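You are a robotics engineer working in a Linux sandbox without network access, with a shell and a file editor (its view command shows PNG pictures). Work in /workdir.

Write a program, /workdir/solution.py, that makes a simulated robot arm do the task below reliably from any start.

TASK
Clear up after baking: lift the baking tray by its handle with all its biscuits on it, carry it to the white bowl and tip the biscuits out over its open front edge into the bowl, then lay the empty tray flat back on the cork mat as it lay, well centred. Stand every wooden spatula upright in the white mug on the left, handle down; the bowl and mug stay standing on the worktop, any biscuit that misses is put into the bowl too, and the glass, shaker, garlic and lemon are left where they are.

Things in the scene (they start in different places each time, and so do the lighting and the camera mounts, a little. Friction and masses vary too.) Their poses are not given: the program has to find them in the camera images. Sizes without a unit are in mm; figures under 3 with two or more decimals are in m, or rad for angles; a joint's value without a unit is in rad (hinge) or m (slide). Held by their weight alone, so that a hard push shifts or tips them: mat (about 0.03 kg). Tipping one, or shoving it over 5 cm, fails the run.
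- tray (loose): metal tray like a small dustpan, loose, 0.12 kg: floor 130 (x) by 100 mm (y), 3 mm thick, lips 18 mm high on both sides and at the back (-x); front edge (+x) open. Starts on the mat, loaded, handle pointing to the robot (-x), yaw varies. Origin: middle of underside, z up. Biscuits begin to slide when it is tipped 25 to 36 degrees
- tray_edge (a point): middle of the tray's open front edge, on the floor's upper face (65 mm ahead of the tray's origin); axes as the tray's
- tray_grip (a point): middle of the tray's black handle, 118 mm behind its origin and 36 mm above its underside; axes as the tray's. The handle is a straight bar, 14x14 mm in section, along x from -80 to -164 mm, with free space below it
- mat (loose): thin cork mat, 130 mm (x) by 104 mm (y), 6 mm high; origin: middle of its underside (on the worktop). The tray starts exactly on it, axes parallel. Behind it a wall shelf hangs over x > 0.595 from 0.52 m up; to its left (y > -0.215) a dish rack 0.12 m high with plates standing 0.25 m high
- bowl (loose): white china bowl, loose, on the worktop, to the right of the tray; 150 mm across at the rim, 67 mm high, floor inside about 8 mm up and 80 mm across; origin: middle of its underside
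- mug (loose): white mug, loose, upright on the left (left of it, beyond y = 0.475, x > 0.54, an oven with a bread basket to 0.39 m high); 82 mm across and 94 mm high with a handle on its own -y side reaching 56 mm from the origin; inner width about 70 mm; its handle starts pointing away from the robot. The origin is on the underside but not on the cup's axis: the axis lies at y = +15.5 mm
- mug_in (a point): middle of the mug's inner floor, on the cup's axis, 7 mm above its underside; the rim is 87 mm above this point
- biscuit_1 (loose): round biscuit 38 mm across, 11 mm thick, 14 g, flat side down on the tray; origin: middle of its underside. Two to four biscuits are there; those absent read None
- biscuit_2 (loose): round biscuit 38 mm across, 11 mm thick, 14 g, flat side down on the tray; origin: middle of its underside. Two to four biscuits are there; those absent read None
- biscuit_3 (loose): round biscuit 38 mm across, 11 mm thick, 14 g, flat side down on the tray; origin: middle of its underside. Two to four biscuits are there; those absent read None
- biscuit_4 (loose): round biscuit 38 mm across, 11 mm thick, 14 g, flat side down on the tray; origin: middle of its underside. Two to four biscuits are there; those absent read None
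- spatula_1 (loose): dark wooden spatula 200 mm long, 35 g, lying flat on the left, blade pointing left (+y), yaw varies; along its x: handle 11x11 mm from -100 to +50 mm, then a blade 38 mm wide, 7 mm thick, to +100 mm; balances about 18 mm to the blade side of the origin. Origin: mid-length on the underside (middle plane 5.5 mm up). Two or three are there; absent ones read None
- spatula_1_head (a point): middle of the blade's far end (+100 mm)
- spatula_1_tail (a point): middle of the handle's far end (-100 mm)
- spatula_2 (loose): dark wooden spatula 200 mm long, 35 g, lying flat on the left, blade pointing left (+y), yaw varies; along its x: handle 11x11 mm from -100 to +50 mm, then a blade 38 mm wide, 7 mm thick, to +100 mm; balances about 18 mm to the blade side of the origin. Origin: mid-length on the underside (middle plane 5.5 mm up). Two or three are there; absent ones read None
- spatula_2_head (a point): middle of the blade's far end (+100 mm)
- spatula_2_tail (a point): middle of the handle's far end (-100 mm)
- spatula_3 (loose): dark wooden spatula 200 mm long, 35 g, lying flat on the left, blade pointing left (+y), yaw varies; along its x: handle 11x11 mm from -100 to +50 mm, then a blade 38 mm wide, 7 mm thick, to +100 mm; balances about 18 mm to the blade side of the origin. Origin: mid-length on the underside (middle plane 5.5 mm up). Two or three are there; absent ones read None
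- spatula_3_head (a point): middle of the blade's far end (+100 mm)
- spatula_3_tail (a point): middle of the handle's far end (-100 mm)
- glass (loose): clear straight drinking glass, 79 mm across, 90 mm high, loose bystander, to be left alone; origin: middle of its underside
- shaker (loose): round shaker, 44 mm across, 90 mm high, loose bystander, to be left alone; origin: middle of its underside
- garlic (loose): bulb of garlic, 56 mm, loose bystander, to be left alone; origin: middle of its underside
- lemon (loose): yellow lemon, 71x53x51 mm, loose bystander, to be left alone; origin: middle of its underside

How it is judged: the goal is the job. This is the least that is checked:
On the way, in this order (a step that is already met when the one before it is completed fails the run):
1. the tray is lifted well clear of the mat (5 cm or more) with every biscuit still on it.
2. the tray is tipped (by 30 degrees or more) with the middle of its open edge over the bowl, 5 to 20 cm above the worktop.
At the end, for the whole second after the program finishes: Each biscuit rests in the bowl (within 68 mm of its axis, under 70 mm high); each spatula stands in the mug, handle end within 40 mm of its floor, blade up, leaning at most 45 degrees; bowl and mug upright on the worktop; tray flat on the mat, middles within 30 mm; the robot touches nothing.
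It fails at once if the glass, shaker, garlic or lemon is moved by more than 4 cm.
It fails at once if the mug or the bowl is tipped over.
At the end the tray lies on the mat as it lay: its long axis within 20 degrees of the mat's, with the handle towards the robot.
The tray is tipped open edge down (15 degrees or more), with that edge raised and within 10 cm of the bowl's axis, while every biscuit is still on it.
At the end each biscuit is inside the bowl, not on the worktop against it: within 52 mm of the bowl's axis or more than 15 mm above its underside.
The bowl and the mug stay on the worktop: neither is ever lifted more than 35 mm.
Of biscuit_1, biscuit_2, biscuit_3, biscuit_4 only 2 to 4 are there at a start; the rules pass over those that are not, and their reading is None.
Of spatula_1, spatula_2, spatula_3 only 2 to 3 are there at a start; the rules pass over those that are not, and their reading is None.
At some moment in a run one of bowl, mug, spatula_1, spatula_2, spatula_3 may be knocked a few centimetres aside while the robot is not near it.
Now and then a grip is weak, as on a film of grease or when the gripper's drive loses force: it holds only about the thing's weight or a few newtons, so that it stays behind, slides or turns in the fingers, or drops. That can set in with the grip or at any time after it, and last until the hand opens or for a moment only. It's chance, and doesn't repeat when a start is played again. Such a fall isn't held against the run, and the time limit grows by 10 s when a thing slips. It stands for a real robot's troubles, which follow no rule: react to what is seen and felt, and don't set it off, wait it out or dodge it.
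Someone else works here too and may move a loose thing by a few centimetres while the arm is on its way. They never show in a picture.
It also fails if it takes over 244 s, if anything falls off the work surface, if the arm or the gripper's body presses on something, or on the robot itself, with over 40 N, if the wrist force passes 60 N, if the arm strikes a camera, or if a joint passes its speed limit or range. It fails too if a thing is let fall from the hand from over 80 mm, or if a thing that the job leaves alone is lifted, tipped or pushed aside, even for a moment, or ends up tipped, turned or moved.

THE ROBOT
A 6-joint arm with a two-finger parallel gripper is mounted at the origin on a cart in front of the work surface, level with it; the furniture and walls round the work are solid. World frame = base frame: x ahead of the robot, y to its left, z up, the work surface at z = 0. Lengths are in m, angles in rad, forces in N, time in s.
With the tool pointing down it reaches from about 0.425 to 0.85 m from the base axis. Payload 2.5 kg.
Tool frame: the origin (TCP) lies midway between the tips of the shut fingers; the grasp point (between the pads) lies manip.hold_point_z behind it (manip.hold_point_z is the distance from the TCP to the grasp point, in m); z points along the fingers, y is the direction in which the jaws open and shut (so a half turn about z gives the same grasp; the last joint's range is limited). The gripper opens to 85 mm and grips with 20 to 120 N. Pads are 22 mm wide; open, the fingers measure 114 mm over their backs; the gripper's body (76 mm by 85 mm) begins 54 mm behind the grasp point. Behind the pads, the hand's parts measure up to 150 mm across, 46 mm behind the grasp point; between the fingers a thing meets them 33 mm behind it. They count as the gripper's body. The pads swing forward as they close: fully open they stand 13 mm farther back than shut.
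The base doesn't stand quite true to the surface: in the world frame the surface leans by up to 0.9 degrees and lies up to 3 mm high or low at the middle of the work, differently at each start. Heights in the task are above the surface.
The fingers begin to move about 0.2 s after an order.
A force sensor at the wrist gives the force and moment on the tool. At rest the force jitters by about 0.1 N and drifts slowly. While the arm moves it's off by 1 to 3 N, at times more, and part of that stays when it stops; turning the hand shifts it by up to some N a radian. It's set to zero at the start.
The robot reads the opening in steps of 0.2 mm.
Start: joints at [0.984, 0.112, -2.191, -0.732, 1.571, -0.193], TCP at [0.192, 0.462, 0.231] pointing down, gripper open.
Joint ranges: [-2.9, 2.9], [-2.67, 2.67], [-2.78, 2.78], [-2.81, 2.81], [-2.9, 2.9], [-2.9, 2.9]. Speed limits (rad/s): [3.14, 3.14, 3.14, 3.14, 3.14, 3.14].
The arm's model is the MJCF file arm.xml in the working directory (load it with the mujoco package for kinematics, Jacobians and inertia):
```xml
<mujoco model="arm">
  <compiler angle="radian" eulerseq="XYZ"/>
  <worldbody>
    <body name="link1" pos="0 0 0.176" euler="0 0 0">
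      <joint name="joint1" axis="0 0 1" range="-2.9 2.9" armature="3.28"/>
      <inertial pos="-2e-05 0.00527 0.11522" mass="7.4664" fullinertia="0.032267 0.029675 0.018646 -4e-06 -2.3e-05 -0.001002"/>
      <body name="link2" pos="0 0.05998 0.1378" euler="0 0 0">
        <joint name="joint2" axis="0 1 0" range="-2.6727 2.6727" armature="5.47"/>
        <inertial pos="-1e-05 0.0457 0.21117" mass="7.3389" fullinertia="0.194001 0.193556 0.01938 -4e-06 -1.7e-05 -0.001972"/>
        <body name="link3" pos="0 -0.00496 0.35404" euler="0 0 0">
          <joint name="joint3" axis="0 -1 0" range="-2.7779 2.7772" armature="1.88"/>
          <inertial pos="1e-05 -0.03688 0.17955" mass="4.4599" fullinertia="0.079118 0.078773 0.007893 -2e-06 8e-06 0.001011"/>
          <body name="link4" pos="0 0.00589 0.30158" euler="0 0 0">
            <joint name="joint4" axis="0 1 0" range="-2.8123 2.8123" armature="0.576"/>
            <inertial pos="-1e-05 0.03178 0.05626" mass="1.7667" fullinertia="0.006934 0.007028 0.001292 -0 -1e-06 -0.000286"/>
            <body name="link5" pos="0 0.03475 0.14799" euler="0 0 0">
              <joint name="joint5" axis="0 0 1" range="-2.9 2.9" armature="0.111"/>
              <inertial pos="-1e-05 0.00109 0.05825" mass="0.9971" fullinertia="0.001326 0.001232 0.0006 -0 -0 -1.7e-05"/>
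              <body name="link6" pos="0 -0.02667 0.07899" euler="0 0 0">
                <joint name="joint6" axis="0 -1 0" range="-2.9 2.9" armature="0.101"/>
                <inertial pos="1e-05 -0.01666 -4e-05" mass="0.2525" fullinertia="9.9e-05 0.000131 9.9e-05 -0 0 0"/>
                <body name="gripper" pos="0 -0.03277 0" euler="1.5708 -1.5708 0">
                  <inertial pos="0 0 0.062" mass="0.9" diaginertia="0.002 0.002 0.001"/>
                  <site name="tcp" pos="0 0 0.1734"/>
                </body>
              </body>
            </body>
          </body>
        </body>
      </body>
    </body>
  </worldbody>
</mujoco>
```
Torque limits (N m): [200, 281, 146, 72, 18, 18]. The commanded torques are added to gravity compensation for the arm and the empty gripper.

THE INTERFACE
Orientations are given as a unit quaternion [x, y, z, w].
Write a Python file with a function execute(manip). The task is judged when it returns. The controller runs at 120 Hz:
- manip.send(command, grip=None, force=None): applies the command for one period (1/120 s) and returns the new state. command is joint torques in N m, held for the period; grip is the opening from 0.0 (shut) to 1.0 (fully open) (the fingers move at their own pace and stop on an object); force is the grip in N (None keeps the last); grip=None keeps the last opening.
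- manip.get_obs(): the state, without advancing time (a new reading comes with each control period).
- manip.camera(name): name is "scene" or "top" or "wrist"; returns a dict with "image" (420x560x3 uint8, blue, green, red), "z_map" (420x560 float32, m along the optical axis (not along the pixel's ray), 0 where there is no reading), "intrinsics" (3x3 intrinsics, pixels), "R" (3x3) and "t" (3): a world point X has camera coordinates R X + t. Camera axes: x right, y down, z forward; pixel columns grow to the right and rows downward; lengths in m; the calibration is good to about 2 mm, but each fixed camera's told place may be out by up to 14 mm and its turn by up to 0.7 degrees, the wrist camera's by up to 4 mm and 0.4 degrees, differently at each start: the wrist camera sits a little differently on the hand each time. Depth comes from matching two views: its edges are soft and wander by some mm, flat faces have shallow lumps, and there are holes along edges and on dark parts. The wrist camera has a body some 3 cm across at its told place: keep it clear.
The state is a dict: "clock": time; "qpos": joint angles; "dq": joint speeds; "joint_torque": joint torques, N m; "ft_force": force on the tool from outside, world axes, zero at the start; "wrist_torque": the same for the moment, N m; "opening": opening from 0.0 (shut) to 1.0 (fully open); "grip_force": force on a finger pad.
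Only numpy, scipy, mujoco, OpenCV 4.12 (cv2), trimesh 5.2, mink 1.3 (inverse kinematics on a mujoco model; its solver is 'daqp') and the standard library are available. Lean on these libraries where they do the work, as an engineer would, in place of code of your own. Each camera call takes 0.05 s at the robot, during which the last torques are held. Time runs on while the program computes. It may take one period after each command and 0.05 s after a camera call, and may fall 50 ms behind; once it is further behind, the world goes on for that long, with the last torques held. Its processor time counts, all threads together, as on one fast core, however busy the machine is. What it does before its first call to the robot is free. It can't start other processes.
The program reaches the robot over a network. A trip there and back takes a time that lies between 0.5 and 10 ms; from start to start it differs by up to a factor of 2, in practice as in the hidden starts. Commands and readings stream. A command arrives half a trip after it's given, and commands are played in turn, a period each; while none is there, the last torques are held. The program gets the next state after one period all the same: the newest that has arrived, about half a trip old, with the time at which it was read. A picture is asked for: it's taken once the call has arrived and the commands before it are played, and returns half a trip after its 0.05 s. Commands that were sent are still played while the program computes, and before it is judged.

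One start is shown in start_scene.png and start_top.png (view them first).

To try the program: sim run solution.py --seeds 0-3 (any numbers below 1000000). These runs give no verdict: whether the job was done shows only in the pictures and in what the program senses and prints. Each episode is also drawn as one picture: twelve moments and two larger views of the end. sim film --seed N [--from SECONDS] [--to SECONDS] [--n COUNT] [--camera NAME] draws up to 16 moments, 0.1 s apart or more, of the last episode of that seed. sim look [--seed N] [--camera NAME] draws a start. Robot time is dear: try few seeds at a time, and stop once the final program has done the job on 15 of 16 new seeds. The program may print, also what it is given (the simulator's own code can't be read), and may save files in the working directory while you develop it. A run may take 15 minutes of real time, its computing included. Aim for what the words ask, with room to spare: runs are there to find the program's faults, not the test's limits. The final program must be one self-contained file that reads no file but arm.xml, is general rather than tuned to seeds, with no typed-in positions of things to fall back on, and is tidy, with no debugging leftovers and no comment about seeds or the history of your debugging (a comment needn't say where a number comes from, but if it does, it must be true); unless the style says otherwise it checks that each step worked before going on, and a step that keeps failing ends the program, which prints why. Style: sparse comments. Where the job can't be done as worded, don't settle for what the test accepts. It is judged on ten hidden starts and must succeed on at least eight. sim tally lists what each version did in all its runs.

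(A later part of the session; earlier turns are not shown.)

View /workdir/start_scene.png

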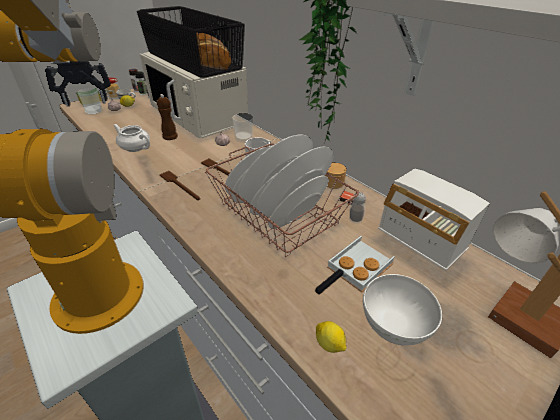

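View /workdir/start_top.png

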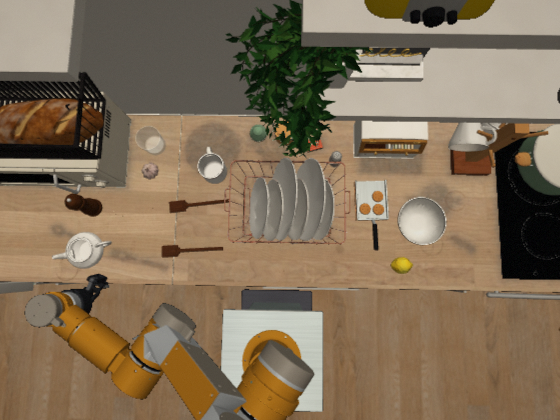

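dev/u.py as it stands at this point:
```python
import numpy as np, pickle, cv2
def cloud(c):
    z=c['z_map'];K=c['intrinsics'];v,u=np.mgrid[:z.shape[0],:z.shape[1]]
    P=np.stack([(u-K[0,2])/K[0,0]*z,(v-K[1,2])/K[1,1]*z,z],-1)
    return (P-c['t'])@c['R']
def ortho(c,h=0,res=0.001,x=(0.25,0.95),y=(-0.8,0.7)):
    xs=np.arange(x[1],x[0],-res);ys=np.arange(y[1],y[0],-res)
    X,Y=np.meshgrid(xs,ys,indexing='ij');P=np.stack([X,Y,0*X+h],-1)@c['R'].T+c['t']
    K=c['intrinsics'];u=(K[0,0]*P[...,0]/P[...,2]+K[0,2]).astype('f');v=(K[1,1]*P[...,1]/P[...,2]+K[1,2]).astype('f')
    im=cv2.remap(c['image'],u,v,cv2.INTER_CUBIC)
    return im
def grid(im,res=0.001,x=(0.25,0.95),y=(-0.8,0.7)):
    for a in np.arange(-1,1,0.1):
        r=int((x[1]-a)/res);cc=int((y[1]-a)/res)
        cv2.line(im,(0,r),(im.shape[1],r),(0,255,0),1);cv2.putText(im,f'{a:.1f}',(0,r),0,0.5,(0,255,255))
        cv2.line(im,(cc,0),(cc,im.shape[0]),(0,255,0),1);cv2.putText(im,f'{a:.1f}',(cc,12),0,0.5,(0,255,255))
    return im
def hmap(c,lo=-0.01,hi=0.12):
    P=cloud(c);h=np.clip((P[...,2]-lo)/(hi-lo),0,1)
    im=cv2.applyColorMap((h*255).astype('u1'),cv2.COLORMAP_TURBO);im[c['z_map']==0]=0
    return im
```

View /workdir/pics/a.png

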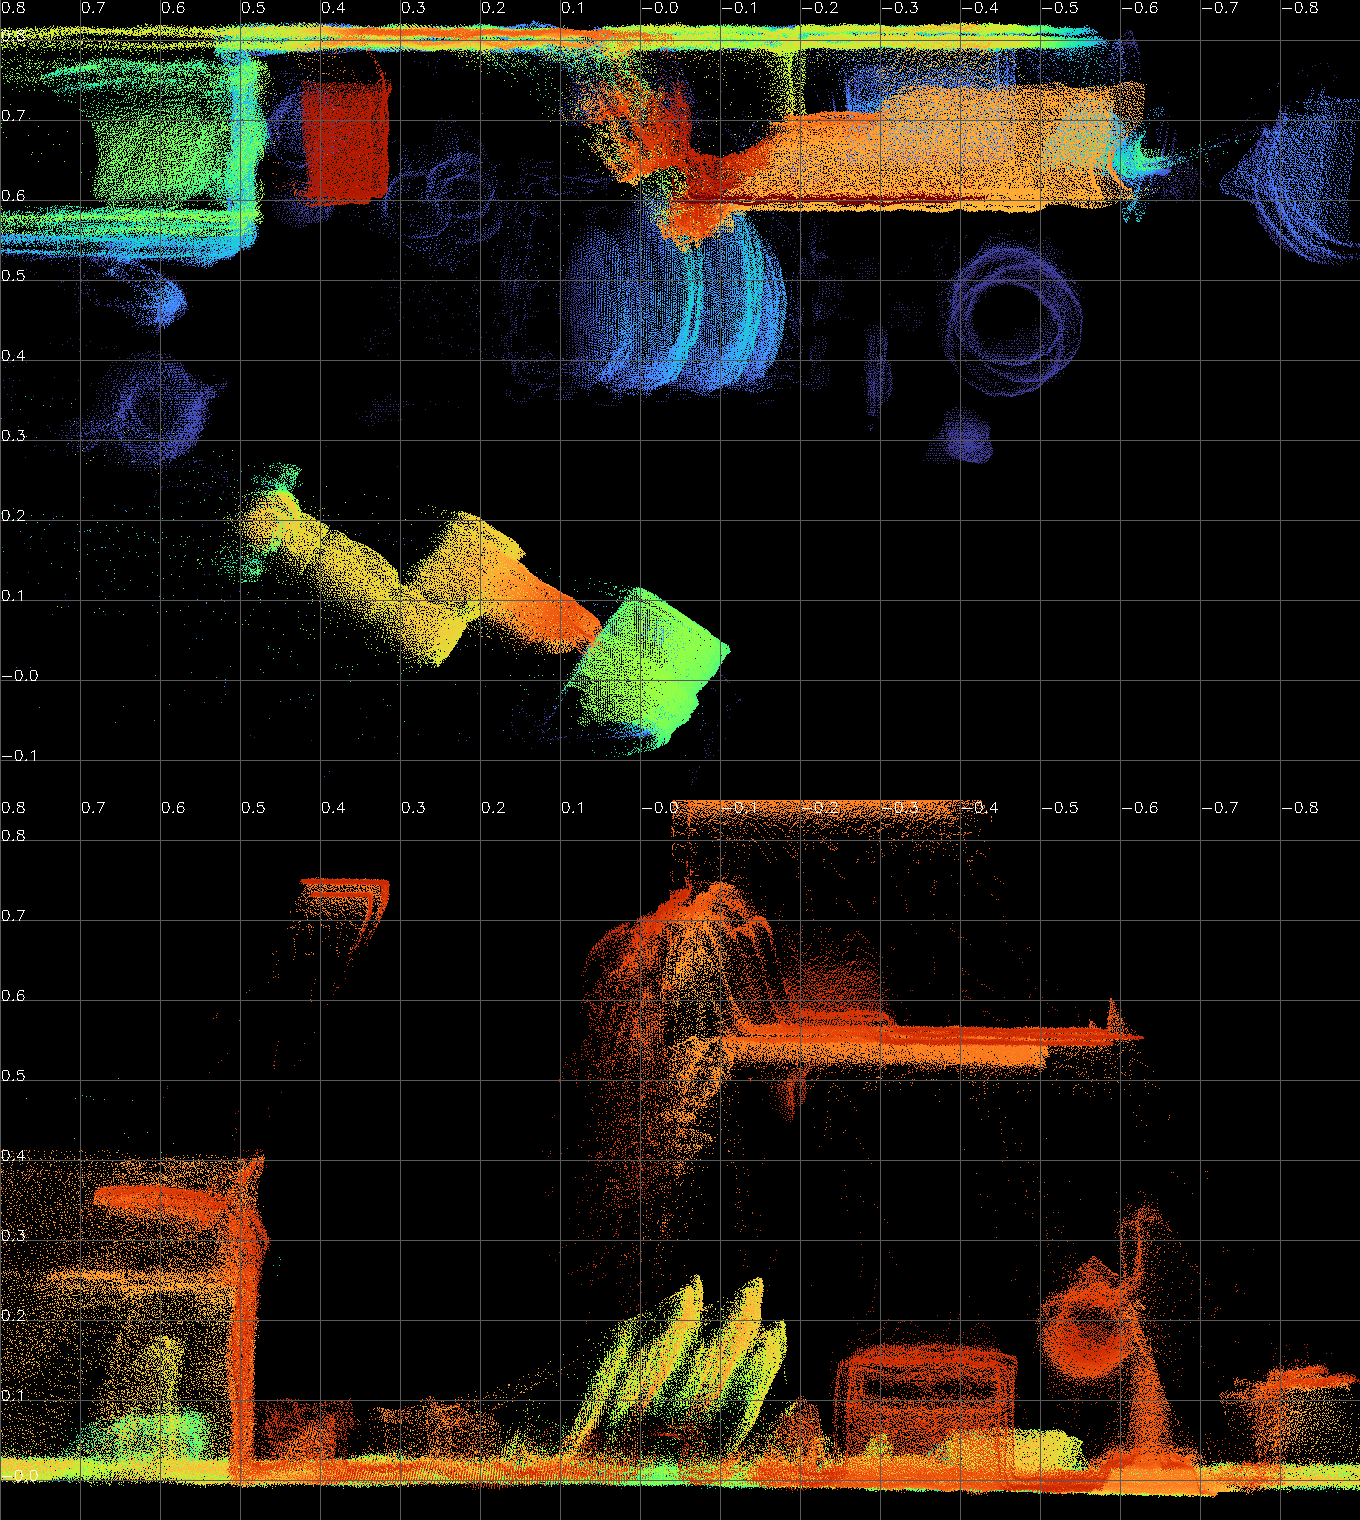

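```bash
cd /workdir; cat > dev/arm.py <<'E'
import cv2
import mujoco
import numpy as np
from scipy.interpolate import CubicSpline
from scipy.optimize import least_squares
from scipy.spatial.transform import Rotation, Slerp

cv2.setNumThreads(1)

DT = 1 / 120
UP = np.array([0.0, 0.0, 1.0])
STROKE = 0.085


class Failure(Exception):
    pass


def rot(axis, angle):
    return Rotation.from_rotvec(np.asarray(axis, float) * angle).as_matrix()


def heading(yaw):
    return np.array([np.cos(yaw), np.sin(yaw), 0.0])


def unit(v):
    return v / np.linalg.norm(v)


def wrap(a):
    return (a + np.pi) % (2 * np.pi) - np.pi


def tool(yaw, tilt=0.0):
    """Tool pointing down with its camera side towards yaw; tilt swings the fingers that way."""
    return rot(UP, yaw) @ np.diag([1.0, -1.0, -1.0]) @ rot([0, 1, 0], tilt)


def ease(t):
    return t ** 3 * (10 - 15 * t + 6 * t * t)


class Arm:
    WN = np.array([20.0, 20, 20, 22, 26, 26])
    FRICTION = np.zeros(6)

    def __init__(self, manip):
        self.io = manip
        self.model = mujoco.MjModel.from_xml_path("arm.xml")
        self.model.opt.gravity[:] = 0
        self.data = mujoco.MjData(self.model)
        self.limit = self.model.jnt_range[:, 1] - 0.04
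        self.obs = manip.get_obs()
        self.q = self.obs["qpos"].copy()
        self.bias = np.zeros(6)
        self.grip, self.squeeze = 1.0, 40.0
        self.force = np.zeros(3)
        self.moment = np.zeros(3)
        self.sent = [(self.q, np.zeros(6))] * 2

    def fk(self, q):
        self.data.qpos[:] = q
        mujoco.mj_kinematics(self.model, self.data)
        return self.data.site_xpos[0].copy(), self.data.site_xmat[0].reshape(3, 3).copy()

    def pose(self):
        return self.fk(self.obs["qpos"])

    def aim(self):
        return self.fk(self.q)

    def ik(self, p, R, q=None):
        if q is None:
            a = np.arctan2(p[1], p[0]) - 0.15
            q = [a, 0.3, -2.0, -0.73, np.pi / 2, wrap(a - np.arctan2(-R[0, 1], R[1, 1]) + np.pi)]
        q, J = np.array(q, float), np.zeros((6, 6))
        for _ in range(60):
            at, turn = self.fk(q)
            e = np.r_[p - at, Rotation.from_matrix(R @ turn.T).as_rotvec()]
            if e @ e < 1e-10:
                if np.all(np.abs(q) < self.limit):
                    return q
                break
            mujoco.mj_comPos(self.model, self.data)
            mujoco.mj_jacSite(self.model, self.data, J[:3], J[3:], 0)
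            step = J.T @ np.linalg.solve(J @ J.T + 1e-6 * np.eye(6), e)
            q += step / max(1.0, np.abs(step).max() / 0.3)
        raise Failure(f"the hand cannot reach {np.round(p, 3)}")

    def tick(self, q, v=np.zeros(6), a=np.zeros(6)):
        # The reading lags the command, so it is compared with an earlier set point.
        q_old, v_old = self.sent[0]
        self.sent = [self.sent[1], (q, v)]
        self.q = q
        e, de = q_old - self.obs["qpos"], v_old - self.obs["dq"]
        self.bias += self.inertia_times(self.WN ** 3 * 0.2 * e * DT, np.zeros(6))
        torque = self.inertia_times(a + self.WN ** 2 * e + 1.6 * self.WN * de, v)
        self.send(torque + self.bias + self.FRICTION * np.tanh(v / 0.02))

    def inertia_times(self, a, v):
        d, torque = self.data, np.zeros(6)
        d.qpos[:], d.qvel[:], d.qacc[:] = self.q, v, a
        mujoco.mj_inverse(self.model, d)
        torque[:] = d.qfrc_inverse
        return torque

    def send(self, torque):
        self.obs = self.io.send(torque, grip=self.grip, force=self.squeeze)
        self.force += 0.3 * (self.obs["ft_force"] - self.force)
        self.moment += 0.3 * (self.obs["wrist_torque"] - self.moment)

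    def wait(self, seconds):
        for _ in range(round(seconds / DT)):
            self.tick(self.q)

    def follow(self, knots, seconds, stop=None, pace=1.3):
        """Run along joint-space knots; returns True if stop() cut the move short."""
        knots = np.array(knots)
        path = CubicSpline(np.linspace(0, 1, len(knots)), knots)
        t = np.linspace(0, 1, 60)
        rate = np.gradient(path(ease(t)), t, axis=0)
        bend = np.gradient(rate, t, axis=0)
        seconds = max(seconds, np.abs(rate).max() / pace, np.sqrt(np.abs(bend).max() / 5), 0.15)
        q = path(ease(np.linspace(0, 1, round(seconds / DT) + 1)))
        v = np.gradient(q, DT, axis=0)
        for step in zip(q, v, np.gradient(v, DT, axis=0)):
            self.tick(*step)
            if stop and stop():
                self.brake(step[1])
                return True
        return False

    def brake(self, v):
        n = int(np.abs(v).max() / 6 / DT) + 1
        for left in np.arange(n)[::-1] / n:
            self.tick(self.q + v * left * DT, v * left, -v / (n * DT))

    def swing(self, p, R, stop=None):
        return self.follow([self.q, self.ik(p, R)], 0.4, stop)

    def trace(self, poses, seconds, stop=None):
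        knots = [self.q]
        for p, R in poses:
            knots.append(self.ik(p, R, knots[-1]))
        return self.follow(knots, seconds, stop)

    def line(self, p, R=None, speed=0.2, stop=None):
        p0, R0 = self.aim()
        turn = Slerp([0, 1], Rotation.from_matrix([R0, R0 if R is None else R]))
        poses = [(p0 + s * (p - p0), turn(s).as_matrix()) for s in np.linspace(0, 1, 9)[1:]]
        return self.trace(poses, 0.15 + np.linalg.norm(p - p0) / speed, stop)
E
cat dev/arm.py > dev/t1.py; cat >> dev/t1.py <<'E'
import pickle,os
def execute(manip):
    A=Arm(manip);log=[];V={}
    s=A.send
    def send(t):
        s(t);log.append(np.r_[A.obs['clock'],A.q,A.obs['qpos'],A.obs['dq'],t,A.obs['ft_force'],A.obs['wrist_torque'],A.obs['opening'],A.obs['joint_torque']])
    A.send=send
    def snap(n):
        A.wait(0.4);V[n]=dict(manip.camera('wrist'),q=A.obs['qpos']);print(n,A.obs['clock'],A.q.round(2),(A.pose()[0]-A.aim()[0]).round(4))
    V['top']=manip.camera('top');V['scene']=manip.camera('scene')
    A.wait(0.3)
    A.line(np.array([.33,.33,.23]),tool(0));snap('sp0')
    A.line(np.array([.53,.23,.2]),tool(0));snap('mug0')
    A.line(np.array([.57,.27,.2]),tool(-1.57));snap('mug1')
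    A.line(np.array([.42,.33,.18]),tool(-1.57));snap('sp1')
    A.line(np.array([.42,.33,.08]),tool(-1.57,0.52));snap('sp2')
    A.line(np.array([.42,.26,.33]),tool(0))
    A.swing(np.array([.36,-.3,.33]),tool(0))
    A.line(np.array([.40,-.3,.2]),tool(0));snap('tray0')
    A.line(np.array([.37,-.3,.11]),tool(0));snap('tray1')
    A.line(np.array([.40,-.47,.18]),tool(0));snap('bowl')
    A.grip=0;A.wait(1.2);snap('shut')
    V['log']=np.array(log)
    n=len([f for f in os.listdir('data') if f.startswith('w')])
    pickle.dump(V,open(f'data/w{n}.pkl','wb'))
E
time sim run dev/t1.py --seeds 3
```

```text
seed 3: ran (20.7 s)
  peaks (forces smoothed over 0.04 s; joint_speed as a share of its limit): {'wrist_N': 1.82, 'joint_speed': 0.42}; upsets: ['bowl was moved 25 mm at 14.3 s']
  printed:
    sp0 1.9083 [ 0.58  0.02 -2.29 -0.75  1.57  0.58] [-0.0001 -0.0004 -0.0002]
    mug0 3.6417 [ 0.24  0.37 -1.98 -0.78  1.57  0.24] [0.0002 0.     0.0001]
    mug1 6.4333 [ 0.29  0.49 -1.78 -0.7   1.57  1.86] [0. 0. 0.]
    sp1 7.8583 [ 0.49  0.32 -2.15 -0.9   1.57  2.06] [-0.0002  0.     -0.0001]
    sp2 9.0417 [ 0.66  0.64 -1.86 -0.59  1.17  2.3 ] [ 0.0004 -0.      0.0003]
    tray0 14.9833 [-0.84  0.19 -2.24 -0.86  1.57 -0.84] [ 0.0004 -0.0002  0.0002]
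    tray1 16.1583 [-0.88  0.45 -2.4  -1.29  1.57 -0.88] [ 0.0002 -0.0002  0.0002]
    bowl 17.7 [-1.02  0.5  -1.86 -0.78  1.57 -1.02] [ 0.     -0.0001  0.0001]
    shut 19.35 [-1.02  0.5  -1.86 -0.78  1.57 -1.02] [-0. -0. -0.]
seed 3 drawn, picture: /workdir/pics/film_7_3.png
1 run

real	0m36.895s
user	0m0.030s
sys	0m0.000s
```

```bash
cd /workdir/dev; cat > sheet.py <<'E'
from u import *
import sys
V=pickle.load(open(sys.argv[1],'rb'))
ks=[k for k in V if k not in('log','top','scene')]
ims=[np.hstack([V[k]['image'],hmap(V[k],-0.01,0.09)]) for k in ks]
for k,i in zip(ks,ims):cv2.putText(i,k,(5,20),0,.7,(0,255,0),2)
if len(ims)%2:ims.append(ims[0]*0)
cv2.imwrite('../pics/a.png',np.vstack([np.hstack(ims[i:i+2]) for i in range(0,len(ims),2)]))
E
python sheet.py ../data/w0.pkl; python -c "
import matplotlib" ; python -c "
from u import *
np.set_printoptions(precision=4,suppress=True,linewidth=200)
L=pickle.load(open('../data/w0.pkl','rb'))['log']
e=L[:-2,1:7]-L[2:,7:13];print(np.abs(e).max(0),e.std(0))
for k in range(3): print(k,(L[:-4,1:7]-L[k:len(L)-4+k,7:13]).std(0))
import mujoco
m=mujoco.MjModel.from_xml_path('../arm.xml');m.opt.gravity[:]=0;d=mujoco.MjData(m)
v=np.gradient(L[:,1:7],1/120,axis=0);a=np.gradient(v,1/120,axis=0);T=[]
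for i in range(len(L)):
  d.qpos[:]=L[i,1:7];d.qvel[:]=v[i];d.qacc[:]=a[i];mujoco.mj_inverse(m,d);T.append(d.qfrc_inverse.copy())
T=np.array(T)
for j in range(6):
  k=np.abs(v[:,j])>0.03;X=np.c_[np.sign(v[k,j]),v[k,j],T[k,j],np.ones(k.sum())];s=np.linalg.lstsq(X,L[k,19+j],rcond=None)[0];print(j,s,(X@s-L[k,19+j]).std())
print(L[::40,[0,25,26,27,28,29,30,31]]);print(L[-150::6,31]);print(np.unique(np.diff(L[:,0]).round(4),return_counts=True))
"
```

View /workdir/pics/a.png

View /workdir/pics/film_7_3.png

```text
[0.0104 0.0052 0.0063 0.0072 0.0055 0.0107] [0.0023 0.0017 0.0017 0.0024 0.0011 0.0046]
0 [0.0027 0.0025 0.003  0.0045 0.0019 0.0052]
1 [0.0006 0.0009 0.0013 0.0026 0.0009 0.0017]
2 [0.0023 0.0017 0.0017 0.0024 0.0011 0.0046]
0 [2.7385 2.9765 0.9799 0.0634] 0.31708607282243484
1 [5.4565 5.493  0.9728 0.0455] 0.9528190289907141
2 [ 2.2325  2.1727  0.9822 -0.0189] 0.33010749285197294
3 [ 1.4709  1.4047  0.9518 -0.0022] 0.3824597963793847
4 [0.2965 0.3347 0.9674 0.0223] 0.04039756796034178
5 [0.3406 0.1934 0.9661 0.    ] 0.05201471263467766
[[ 0.1083  0.0185  0.0041  0.0472 -0.0037 -0.0044  0.0078  0.9997]
 [ 0.4417  0.0774  0.1535  0.1153  0.0092 -0.001   0.0045  0.9997]
 [ 0.775  -1.1297  0.0082 -1.3019  0.0368  0.041   0.0027  0.9997]
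 [ 1.1083  1.5047 -0.6392 -0.8953 -0.0421 -0.029  -0.0056  0.9997]
 [ 1.4417  0.7712 -0.5362  0.0731 -0.0502 -0.0232 -0.0083  0.9997]
 [ 1.775  -0.1781 -0.2603 -0.2004 -0.0201  0.011  -0.0024  0.9997]
 [ 2.1583 -1.1892  0.1397  0.071   0.0156  0.0739  0.0014  0.9997]
 [ 2.4917 -1.1389 -0.8731 -0.6955  0.01    0.0398  0.0028  0.9997]
 [ 2.825   0.5712  0.0778  0.1081 -0.0489 -0.0334 -0.0018  0.9997]
 [ 3.1583  0.2702 -0.3697 -0.4151 -0.0367 -0.0243 -0.0095  0.9997]
 [ 3.4917 -0.0194 -0.3246 -0.1082 -0.0144  0.0041 -0.0034  0.9997]
 [ 3.875  -0.0977 -0.311  -0.185  -0.0106  0.0102  0.0024  0.9997]
 [ 4.2083  0.7879 -0.0516 -0.1577 -0.0182 -0.0017  0.0068  0.9997]
 [ 4.5417 -0.5273  0.4611 -0.2906 -0.0116  0.0044  0.0069  0.9997]
 [ 4.875   0.2248  0.7966 -0.7788 -0.0051  0.012   0.0028  0.9997]
 [ 5.2083 -0.5201 -0.8987 -0.4736 -0.0055  0.0089 -0.0035  0.9997]
 [ 5.5417  0.4047 -0.2263 -0.974  -0.0011  0.0013 -0.0012  0.9997]
 [ 5.875  -0.267   0.0914 -0.3008 -0.008   0.0083 -0.0022  0.9997]
 [ 6.2083 -0.1821 -0.3807 -0.1757 -0.0145  0.0007  0.0034  0.9997]
 [ 6.5917  0.9302 -0.3425  0.8726 -0.0218 -0.063  -0.0023  0.9997]
 [ 6.925   0.7479 -0.3319  0.073  -0.0126 -0.0223 -0.0062  0.9997]
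 [ 7.2583 -1.1328  0.124  -0.7232  0.0092  0.0871  0.0073  0.9997]
 [ 7.5917 -0.2998 -0.4049 -0.3002 -0.0129  0.0106  0.0039  0.9997]
 [ 7.9833 -0.3212 -0.97    0.1051 -0.0585  0.0059  0.0015  0.9997]
 [ 8.3167 -0.0312 -0.4705  0.7016  0.2318  0.0128 -0.0067  0.9997]
 [ 8.65   -0.1282 -0.0404 -0.1641  0.4078  0.0132  0.0008  0.9997]
 [ 8.9833  0.0043 -0.2018 -0.1731  0.3977  0.0079  0.0017  0.9997]
 [ 9.3667 -0.5995 -0.1373 -0.5889  0.3979  0.0218  0.0025  0.9997]
 [ 9.7    -0.2306 -0.4989 -0.3244  0.3872  0.0338  0.005   0.9997]
 [10.0333 -0.5888  0.7781 -0.9426  0.3267  0.0568  0.0021  0.9997]
 [10.3667 -1.497   0.6359 -0.7316  0.2449  0.0988  0.0008  0.9997]
 [10.7     0.4389 -0.1613 -0.3103  0.1369  0.0916  0.0017  0.9997]
 [11.0333 -0.4914 -0.2925  0.0028  0.0543  0.065  -0.0058  0.9997]
 [11.3667  0.3444  0.0339  0.4079 -0.0089  0.0256  0.0083  0.9997]
 [11.7    -0.0639 -0.2622 -0.0584 -0.0132  0.009   0.0027  0.9997]
 [12.0333 -0.2486  0.23   -0.4688  0.0166  0.0294 -0.0035  0.9997]
 [12.3667 -0.4459  1.3645 -0.6461  0.0663  0.0346 -0.0059  0.9997]
 [12.7     1.4766  2.2412 -0.6807  0.0218 -0.0466 -0.0018  0.9997]
 [13.0333  1.2979 -1.1807  0.7523 -0.072  -0.0203  0.0002  0.9997]
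 [13.3667 -0.1959 -2.0992  1.6598 -0.0945  0.0452  0.0013  0.9997]
 [13.7    -0.2255 -0.3883 -0.0617 -0.0237  0.0244 -0.0041  0.9997]
 [14.0333 -1.6191  0.7934  1.4129 -0.0121  0.0329 -0.0002  0.9997]
 [14.3667  0.6587 -0.3519 -0.8463 -0.0226 -0.0188 -0.0028  0.9997]
 [14.7    -0.3156 -0.0366 -0.1194 -0.0082  0.0081 -0.0046  0.9997]
 [15.0833 -0.3124 -0.3107  0.3496 -0.0295  0.0116 -0.001   0.9997]
 [15.4167  0.4401  0.8594 -0.3547 -0.0281  0.0049  0.0048  0.9997]
 [15.75    0.2141 -0.2733 -0.394  -0.0034  0.0099 -0.0001  0.9997]
 [16.0833  0.2499 -0.1898 -0.1846 -0.0083  0.004  -0.0056  0.9997]
 [16.4667 -0.3077  0.6616 -0.9787  0.0595  0.0309 -0.0058  0.9997]
 [16.8     0.7867  0.3134 -0.6309 -0.0274 -0.0021  0.0024  0.9997]
 [17.1333  0.3037 -0.8503 -0.3101 -0.0753 -0.0131  0.0061  0.9997]
 [17.4667 -0.0321 -0.0478 -0.1473 -0.0179  0.0042 -0.0028  0.9997]
 [17.85    0.0932  0.0215 -0.009  -0.0123  0.0084  0.0055  0.9997]
 [18.1833  0.0654 -0.218  -0.1977 -0.0174  0.0061  0.0037  0.633 ]
 [18.5167  0.1451 -0.3102 -0.031  -0.0105 -0.0035 -0.0036  0.0244]
 [18.85    0.1376 -0.2519 -0.2582 -0.0185  0.0033  0.0014  0.    ]
 [19.1833  0.0532 -0.206  -0.1325 -0.0097  0.008  -0.0059  0.    ]]
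[0.7634 0.6764 0.5895 0.4999 0.4075 0.3151 0.22   0.1277 0.0407 0.     0.     0.     0.     0.     0.     0.     0.     0.     0.     0.     0.     0.     0.     0.     0.    ]
(array([0.0083, 0.0084, 0.0583, 0.0584, 0.0667]), array([1503,  749,    3,    4,    1]))
Traceback (most recent call last):
  File "<string>", line 2, in <module>
    import matplotlib
ModuleNotFoundError: No module named 'matplotlib'
```

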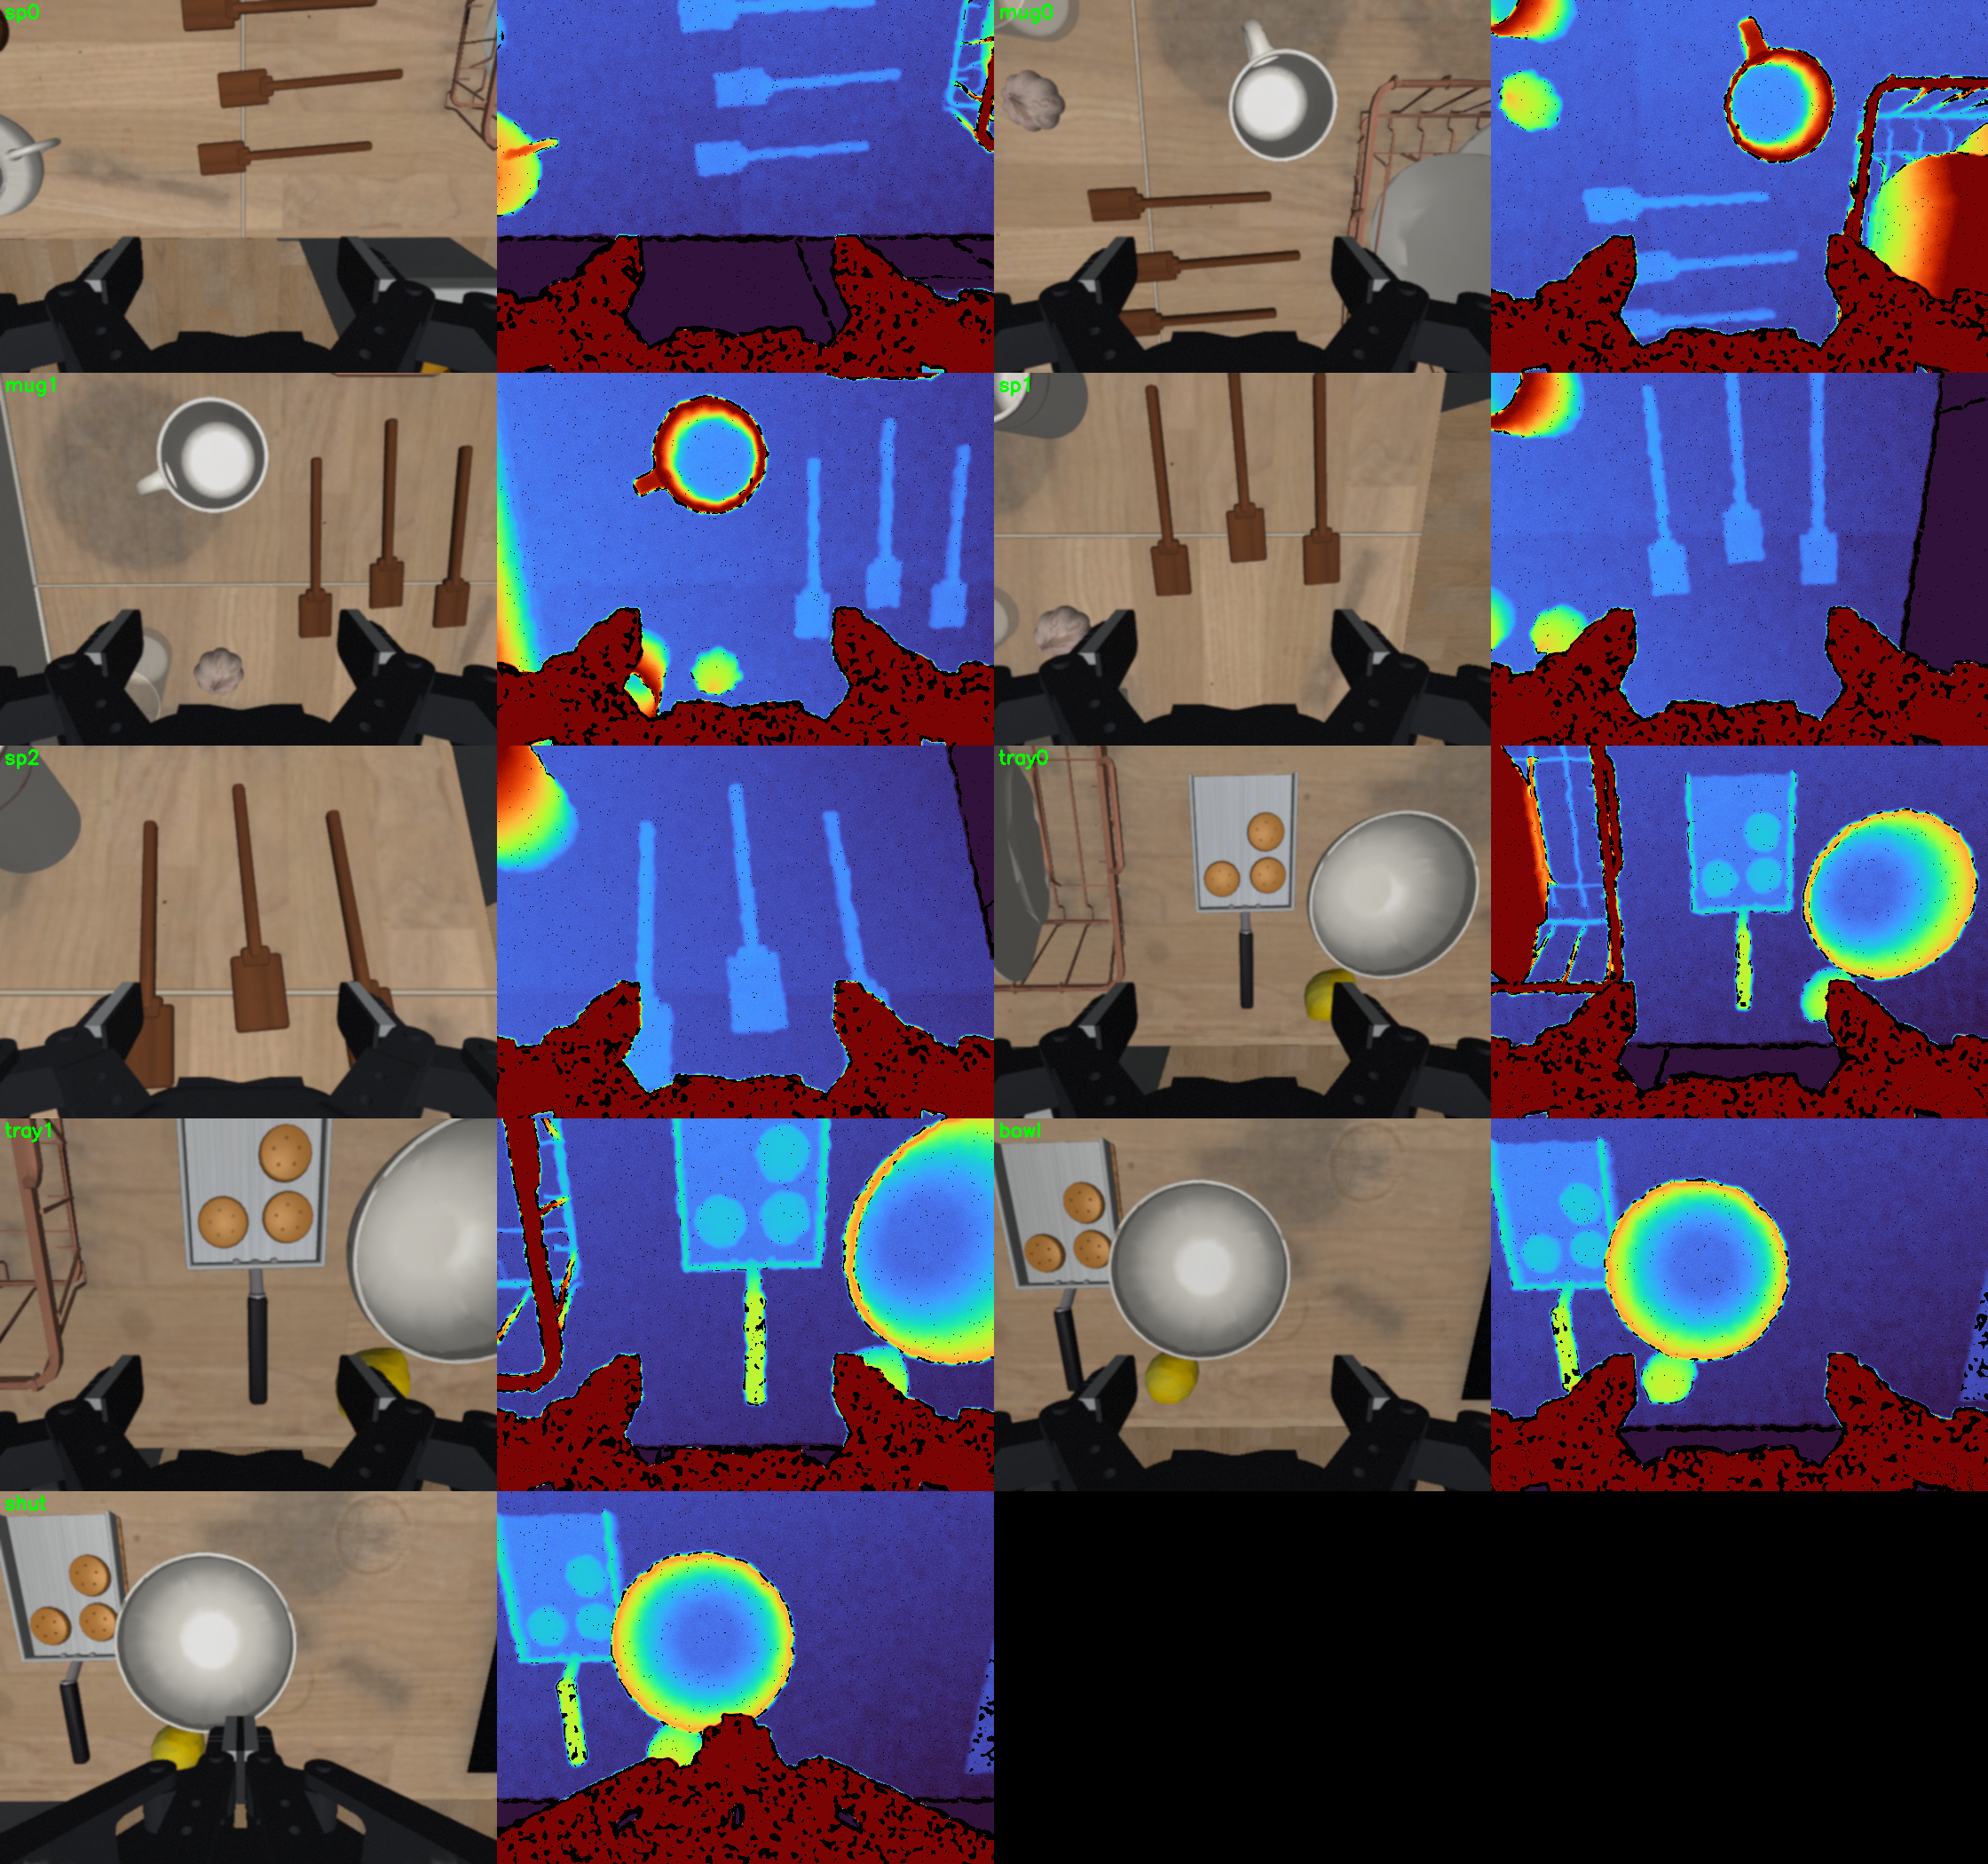

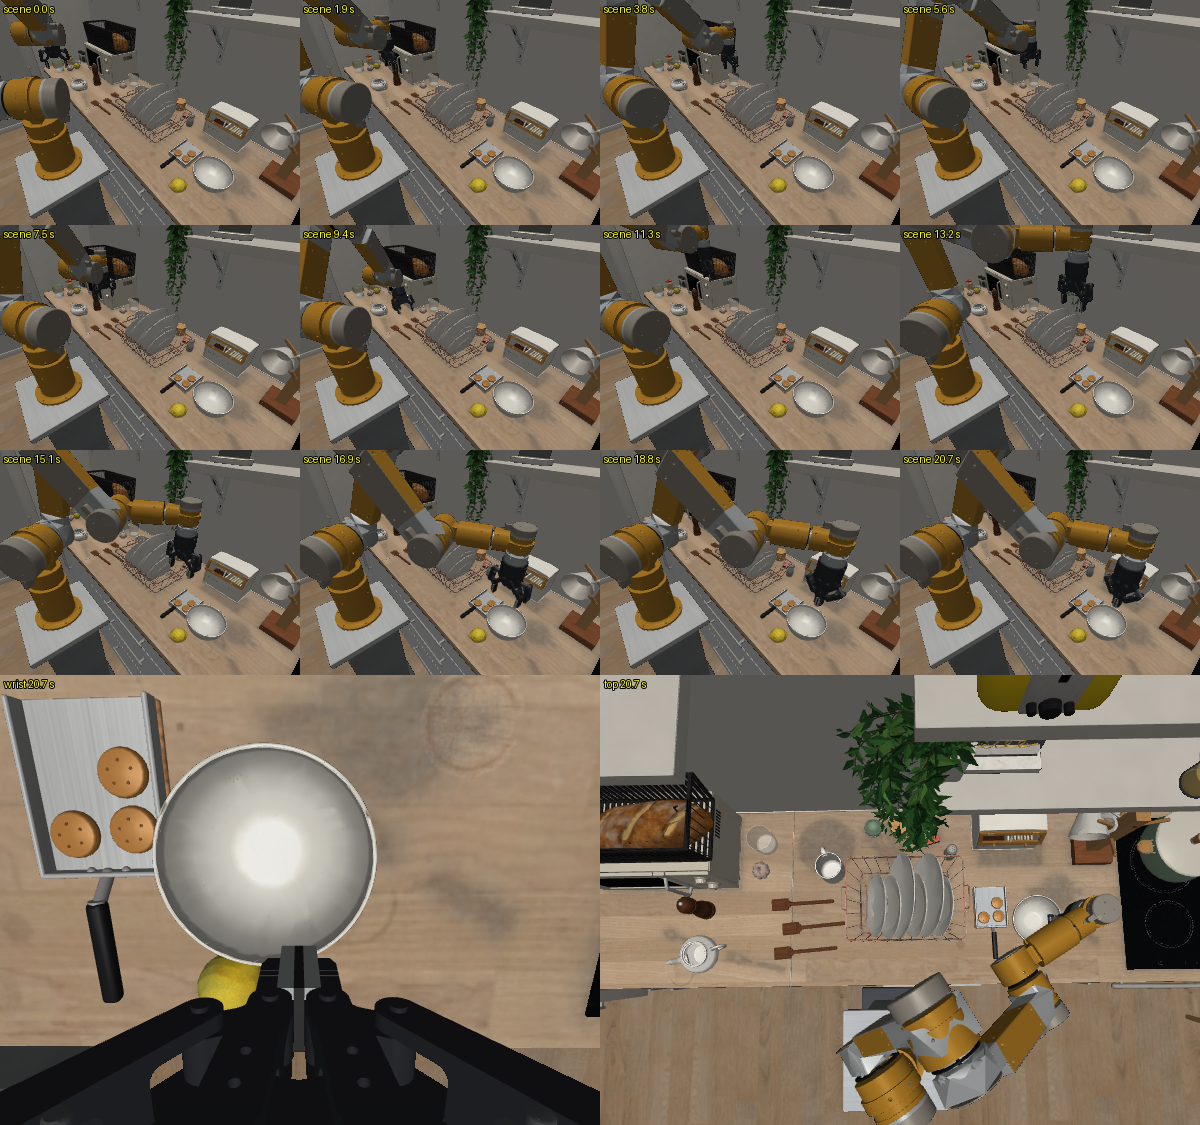

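```bash
cd /workdir/dev; python -c "
from u import *
np.set_printoptions(precision=4,suppress=True,linewidth=200)
V=pickle.load(open('../data/w0.pkl','rb'))
def st(k,u,v,n,r=3):
  h=cv2.cvtColor(V[k]['image'],cv2.COLOR_BGR2HSV)[v-r:v+r+1,u-r:u+r+1].reshape(-1,3);print(n,np.median(h,0),h.std(0).round(),cloud(V[k])[v,u])
st('tray1',252,118,'bisc');st('tray1',290,260,'handle');st('tray1',245,50,'floor');st('tray1',290,185,'neck');st('tray1',160,200,'table');st('tray1',440,290,'lemon');st('tray1',480,150,'bowl');st('tray1',430,200,'bowl');st('tray1',65,200,'rack')
st('sp2',292,280,'blade');st('sp2',277,150,'sph',2);st('sp2',400,280,'table');st('mug0',310,115,'mugfloor');st('mug0',368,120,'mugwall');st('mug0',30,8,'glass');st('mug0',260,30,'stain')
c=V['tray1'];P=cloud(c)
for v in range(150,330,6):print(v,c['image'][v,290],P[v,290],P[v,200,2].round(4))
c=V['mug1'];P=cloud(c)
for u in range(170,310,4):print(u,c['image'][95,u],P[95,u])
"
cd ..; for s in 6 7 8 9 10 11 12 13 14 15 16 17; do sim look --seed $s --camera top; done | awk '{print $2}' > /tmp/l; python -c "
import cv2,numpy as np
I=[cv2.imread(f.strip())[105:295,110:480] for f in open('/tmp/l')]
cv2.imwrite('pics/a.png',cv2.resize(np.vstack([np.hstack(I[i:i+3]) for i in range(0,12,3)]),None,fx=1.6,fy=1.6,interpolation=cv2.INTER_CUBIC))"
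```

View /workdir/pics/a.png

```text
bisc [ 16. 137. 196.] [0. 1. 2.] [ 0.4329 -0.2877  0.016 ]
handle [135.  16.  36.] [27.  7.  2.] [ 0.3476 -0.3115  0.0432]
floor [105.   8. 167.] [3. 1. 1.] [ 0.4743 -0.2833  0.0055]
neck [158.  10. 104.] [5. 2. 3.] [ 0.3931 -0.3114  0.0331]
table [ 16.  86. 148.] [0. 1. 1.] [ 0.3744 -0.2185 -0.005 ]
lemon [ 25. 255. 163.] [0. 3. 6.] [ 0.325  -0.4094  0.0394]
bowl [ 21.  15. 191.] [1. 1. 1.] [ 0.4114 -0.4426  0.0031]
bowl [ 20.  14. 160.] [2. 1. 2.] [ 0.3792 -0.407   0.0152]
rack [ 16.  78. 134.] [1. 4. 8.] [ 0.437  -0.2995  0.2523]
blade [ 11. 166. 102.] [0. 2. 2.] [0.4081 0.3282 0.0074]
sph [ 11. 166.  91.] [0. 3. 2.] [0.4172 0.2419 0.0102]
table [105.  11.  54.] [28. 10. 33.] [0.3775 0.3349 0.1128]
mugfloor [ 15.   2. 224.] [9. 1. 1.] [0.5935 0.1958 0.0071]
mugwall [18. 12. 83.] [5. 2. 1.] [0.5904 0.1571 0.0594]
glass [ 20.  24. 176.] [ 1.  3. 13.] [0.6597 0.3828 0.0883]
stain [ 15.  59. 122.] [1. 4. 1.] [0.6638 0.2401 0.0035]
150 [177 173 169] [ 0.4116 -0.3126  0.0044] -0.005
156 [176 171 167] [ 0.4076 -0.3126  0.0053] -0.0048
162 [ 99  97 100] [ 0.4052 -0.312   0.0171] -0.0044
168 [133 132 131] [ 0.402  -0.3118  0.0224] -0.0034
174 [103  99 103] [ 0.3985 -0.3117  0.0247] -0.0036
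180 [103 100 104] [ 0.3955 -0.3116  0.0289] -0.0037
186 [103 100 104] [ 0.3924 -0.3114  0.0325] -0.0044
192 [106 102 106] [ 0.3893 -0.3113  0.036 ] -0.0049
198 [79 76 79] [ 0.3863 -0.3112  0.0389] -0.0035
204 [48 44 46] [ 0.3839 -0.3109  0.0442] -0.0043
210 [39 36 36] [ 0.3802 -0.311   0.0441] -0.0053
216 [39 37 38] [ 0.3766 -0.311   0.0446] -0.0042
222 [38 37 37] [ 0.373  -0.311   0.0452] -0.004
228 [38 36 36] [ 0.3693 -0.3111  0.0454] -0.0053
234 [37 34 37] [ 0.3651 -0.3112  0.0442] -0.0058
240 [38 36 36] [ 0.3613 -0.3112  0.0445] -0.005
246 [36 35 36] [ 0.3576 -0.3113  0.0449] -0.0028
252 [38 37 37] [ 0.3534 -0.3113  0.0444] -0.0037
258 [37 35 36] [ 0.3497 -0.3114  0.045 ] -0.0039
264 [35 33 34] [ 0.3456 -0.3114  0.0446] -0.006
270 [36 33 33] [ 0.3415 -0.3115  0.0446] -0.0049
276 [36 34 35] [ 0.3374 -0.3116  0.0445] -0.0049
282 [31 31 30] [ 0.3333 -0.3116  0.0446] -0.0042
288 [33 31 32] [ 0.3285 -0.3117  0.0433] -0.0048
294 [31 30 30] [ 0.3243 -0.3118  0.0432] -0.0031
300 [31 27 29] [ 0.3203 -0.3118  0.0437] -0.0049
306 [30 27 29] [ 0.3161 -0.3119  0.044 ] -0.0061
312 [26 26 26] [ 0.3115 -0.312   0.0436] -0.0059
318 [28 25 29] [ 0.3065 -0.3121  0.0426] -0.0054
324 [ 93 115 138] [ 0.2737 -0.3148 -0.0015] -0.0054
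170 [ 95 109 124] [0.6605 0.1896 0.0048]
174 [ 91 107 124] [0.656  0.1897 0.0088]
178 [190 197 199] [0.6386 0.192  0.0649]
182 [110 114 115] [0.6288 0.1931 0.0944]
186 [85 87 88] [0.6288 0.1927 0.0828]
190 [82 86 86] [0.6293 0.1921 0.0675]
194 [83 85 87] [0.6297 0.1914 0.0516]
198 [85 89 90] [0.6297 0.1908 0.0356]
202 [92 94 96] [0.6288 0.1903 0.0227]
206 [147 151 154] [0.6267 0.19   0.0153]
210 [180 186 190] [0.6237 0.1899 0.0124]
214 [206 210 214] [0.6205 0.1898 0.0108]
218 [223 223 224] [0.6173 0.1897 0.0089]
222 [223 224 225] [0.614  0.1896 0.0071]
226 [224 225 225] [0.6102 0.1897 0.0089]
230 [223 224 225] [0.6068 0.1897 0.0087]
234 [223 224 225] [0.6032 0.1897 0.0086]
238 [223 223 224] [0.5999 0.1896 0.0069]
242 [222 223 224] [0.5963 0.1897 0.0076]
246 [223 224 225] [0.5928 0.1897 0.0076]
250 [223 224 225] [0.5891 0.1897 0.0093]
254 [222 223 224] [0.5857 0.1897 0.0084]
258 [223 223 225] [0.5822 0.1897 0.0079]
262 [222 223 223] [0.5786 0.1897 0.0079]
266 [222 223 224] [0.5751 0.1897 0.0078]
270 [221 223 224] [0.5716 0.1897 0.0096]
274 [222 223 223] [0.5681 0.1897 0.0083]
278 [199 202 206] [0.5646 0.1897 0.0085]
282 [165 171 174] [0.5611 0.1897 0.0095]
286 [115 119 121] [0.5578 0.19   0.0153]
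290 [77 79 81] [0.5553 0.1907 0.0342]
294 [76 79 80] [0.5542 0.1921 0.0699]
298 [169 174 177] [0.5529 0.193  0.0921]
302 [161 172 181] [0.5705 0.203  0.342 ]
306 [113 139 161] [0.5397 0.1896 0.0066]
```

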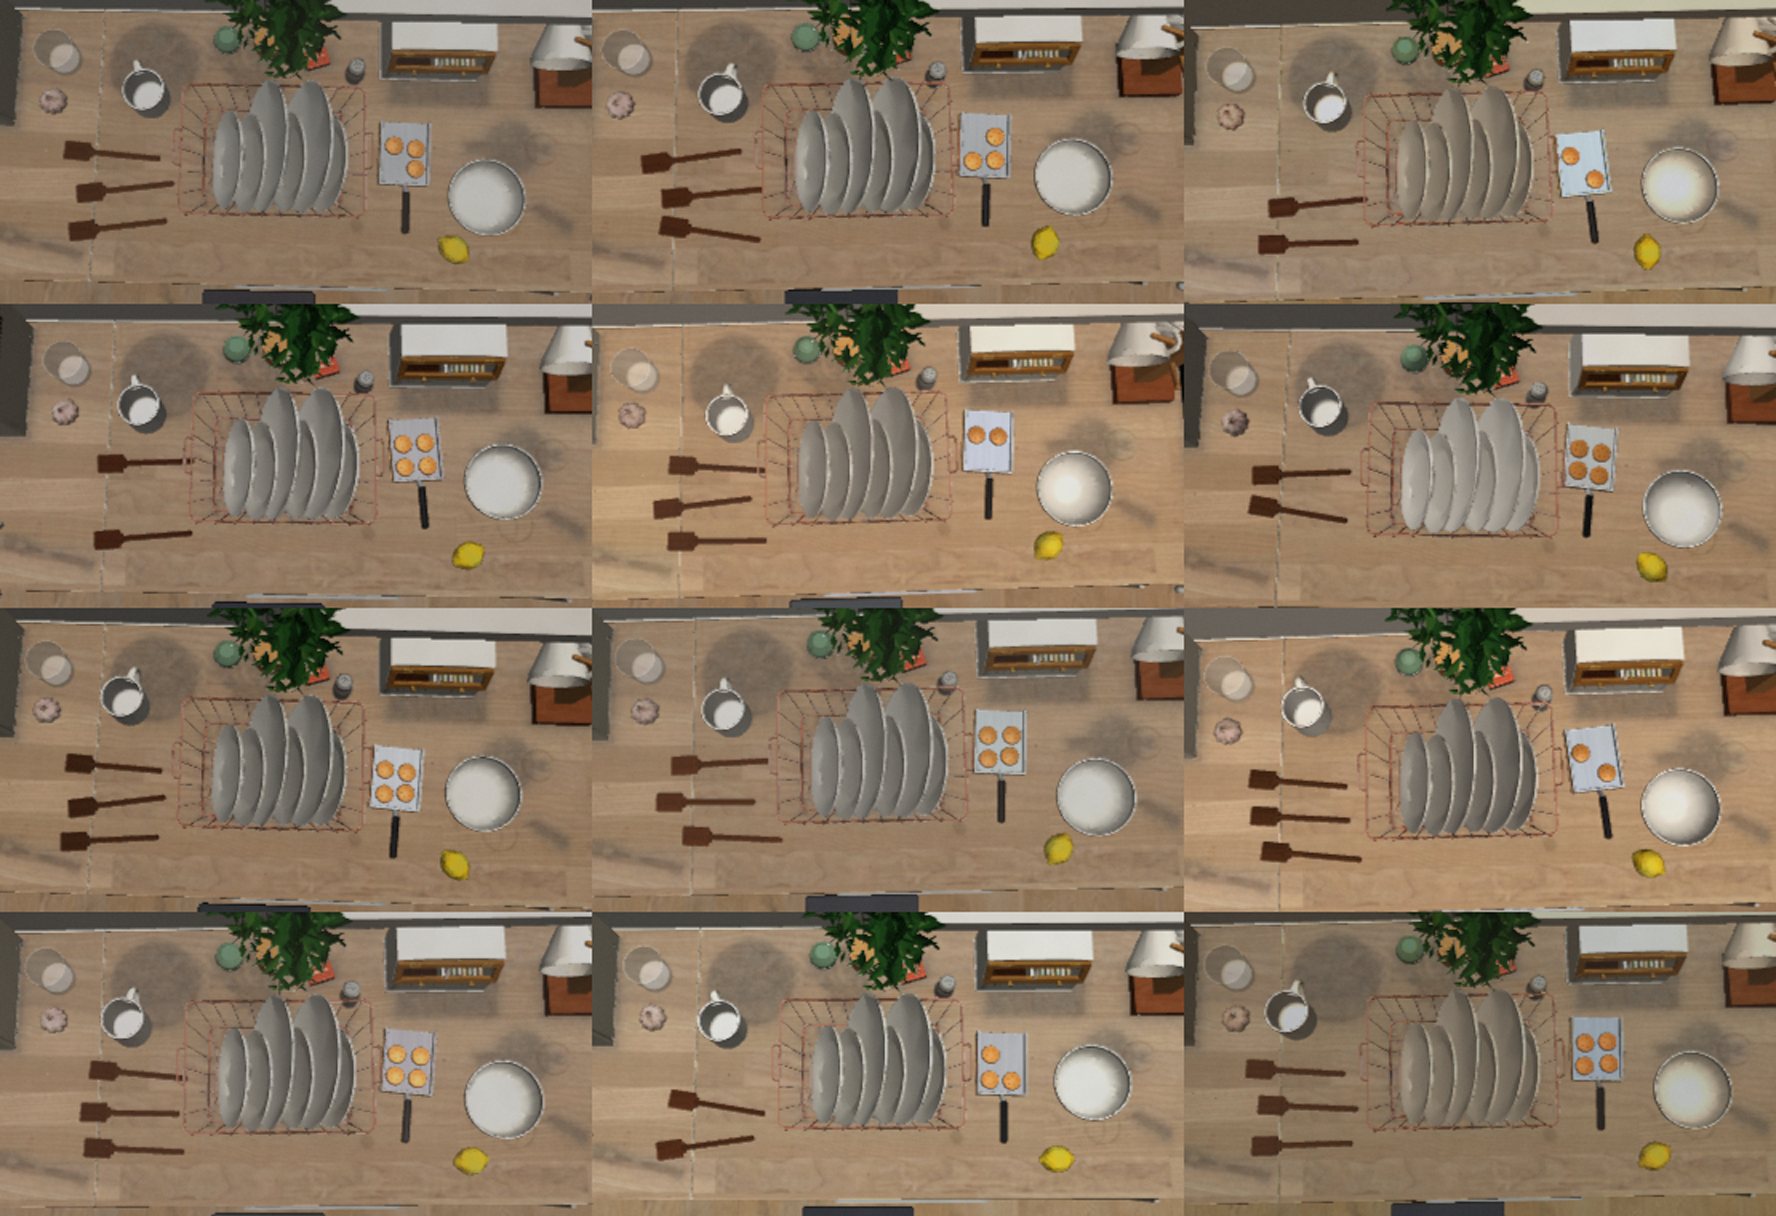

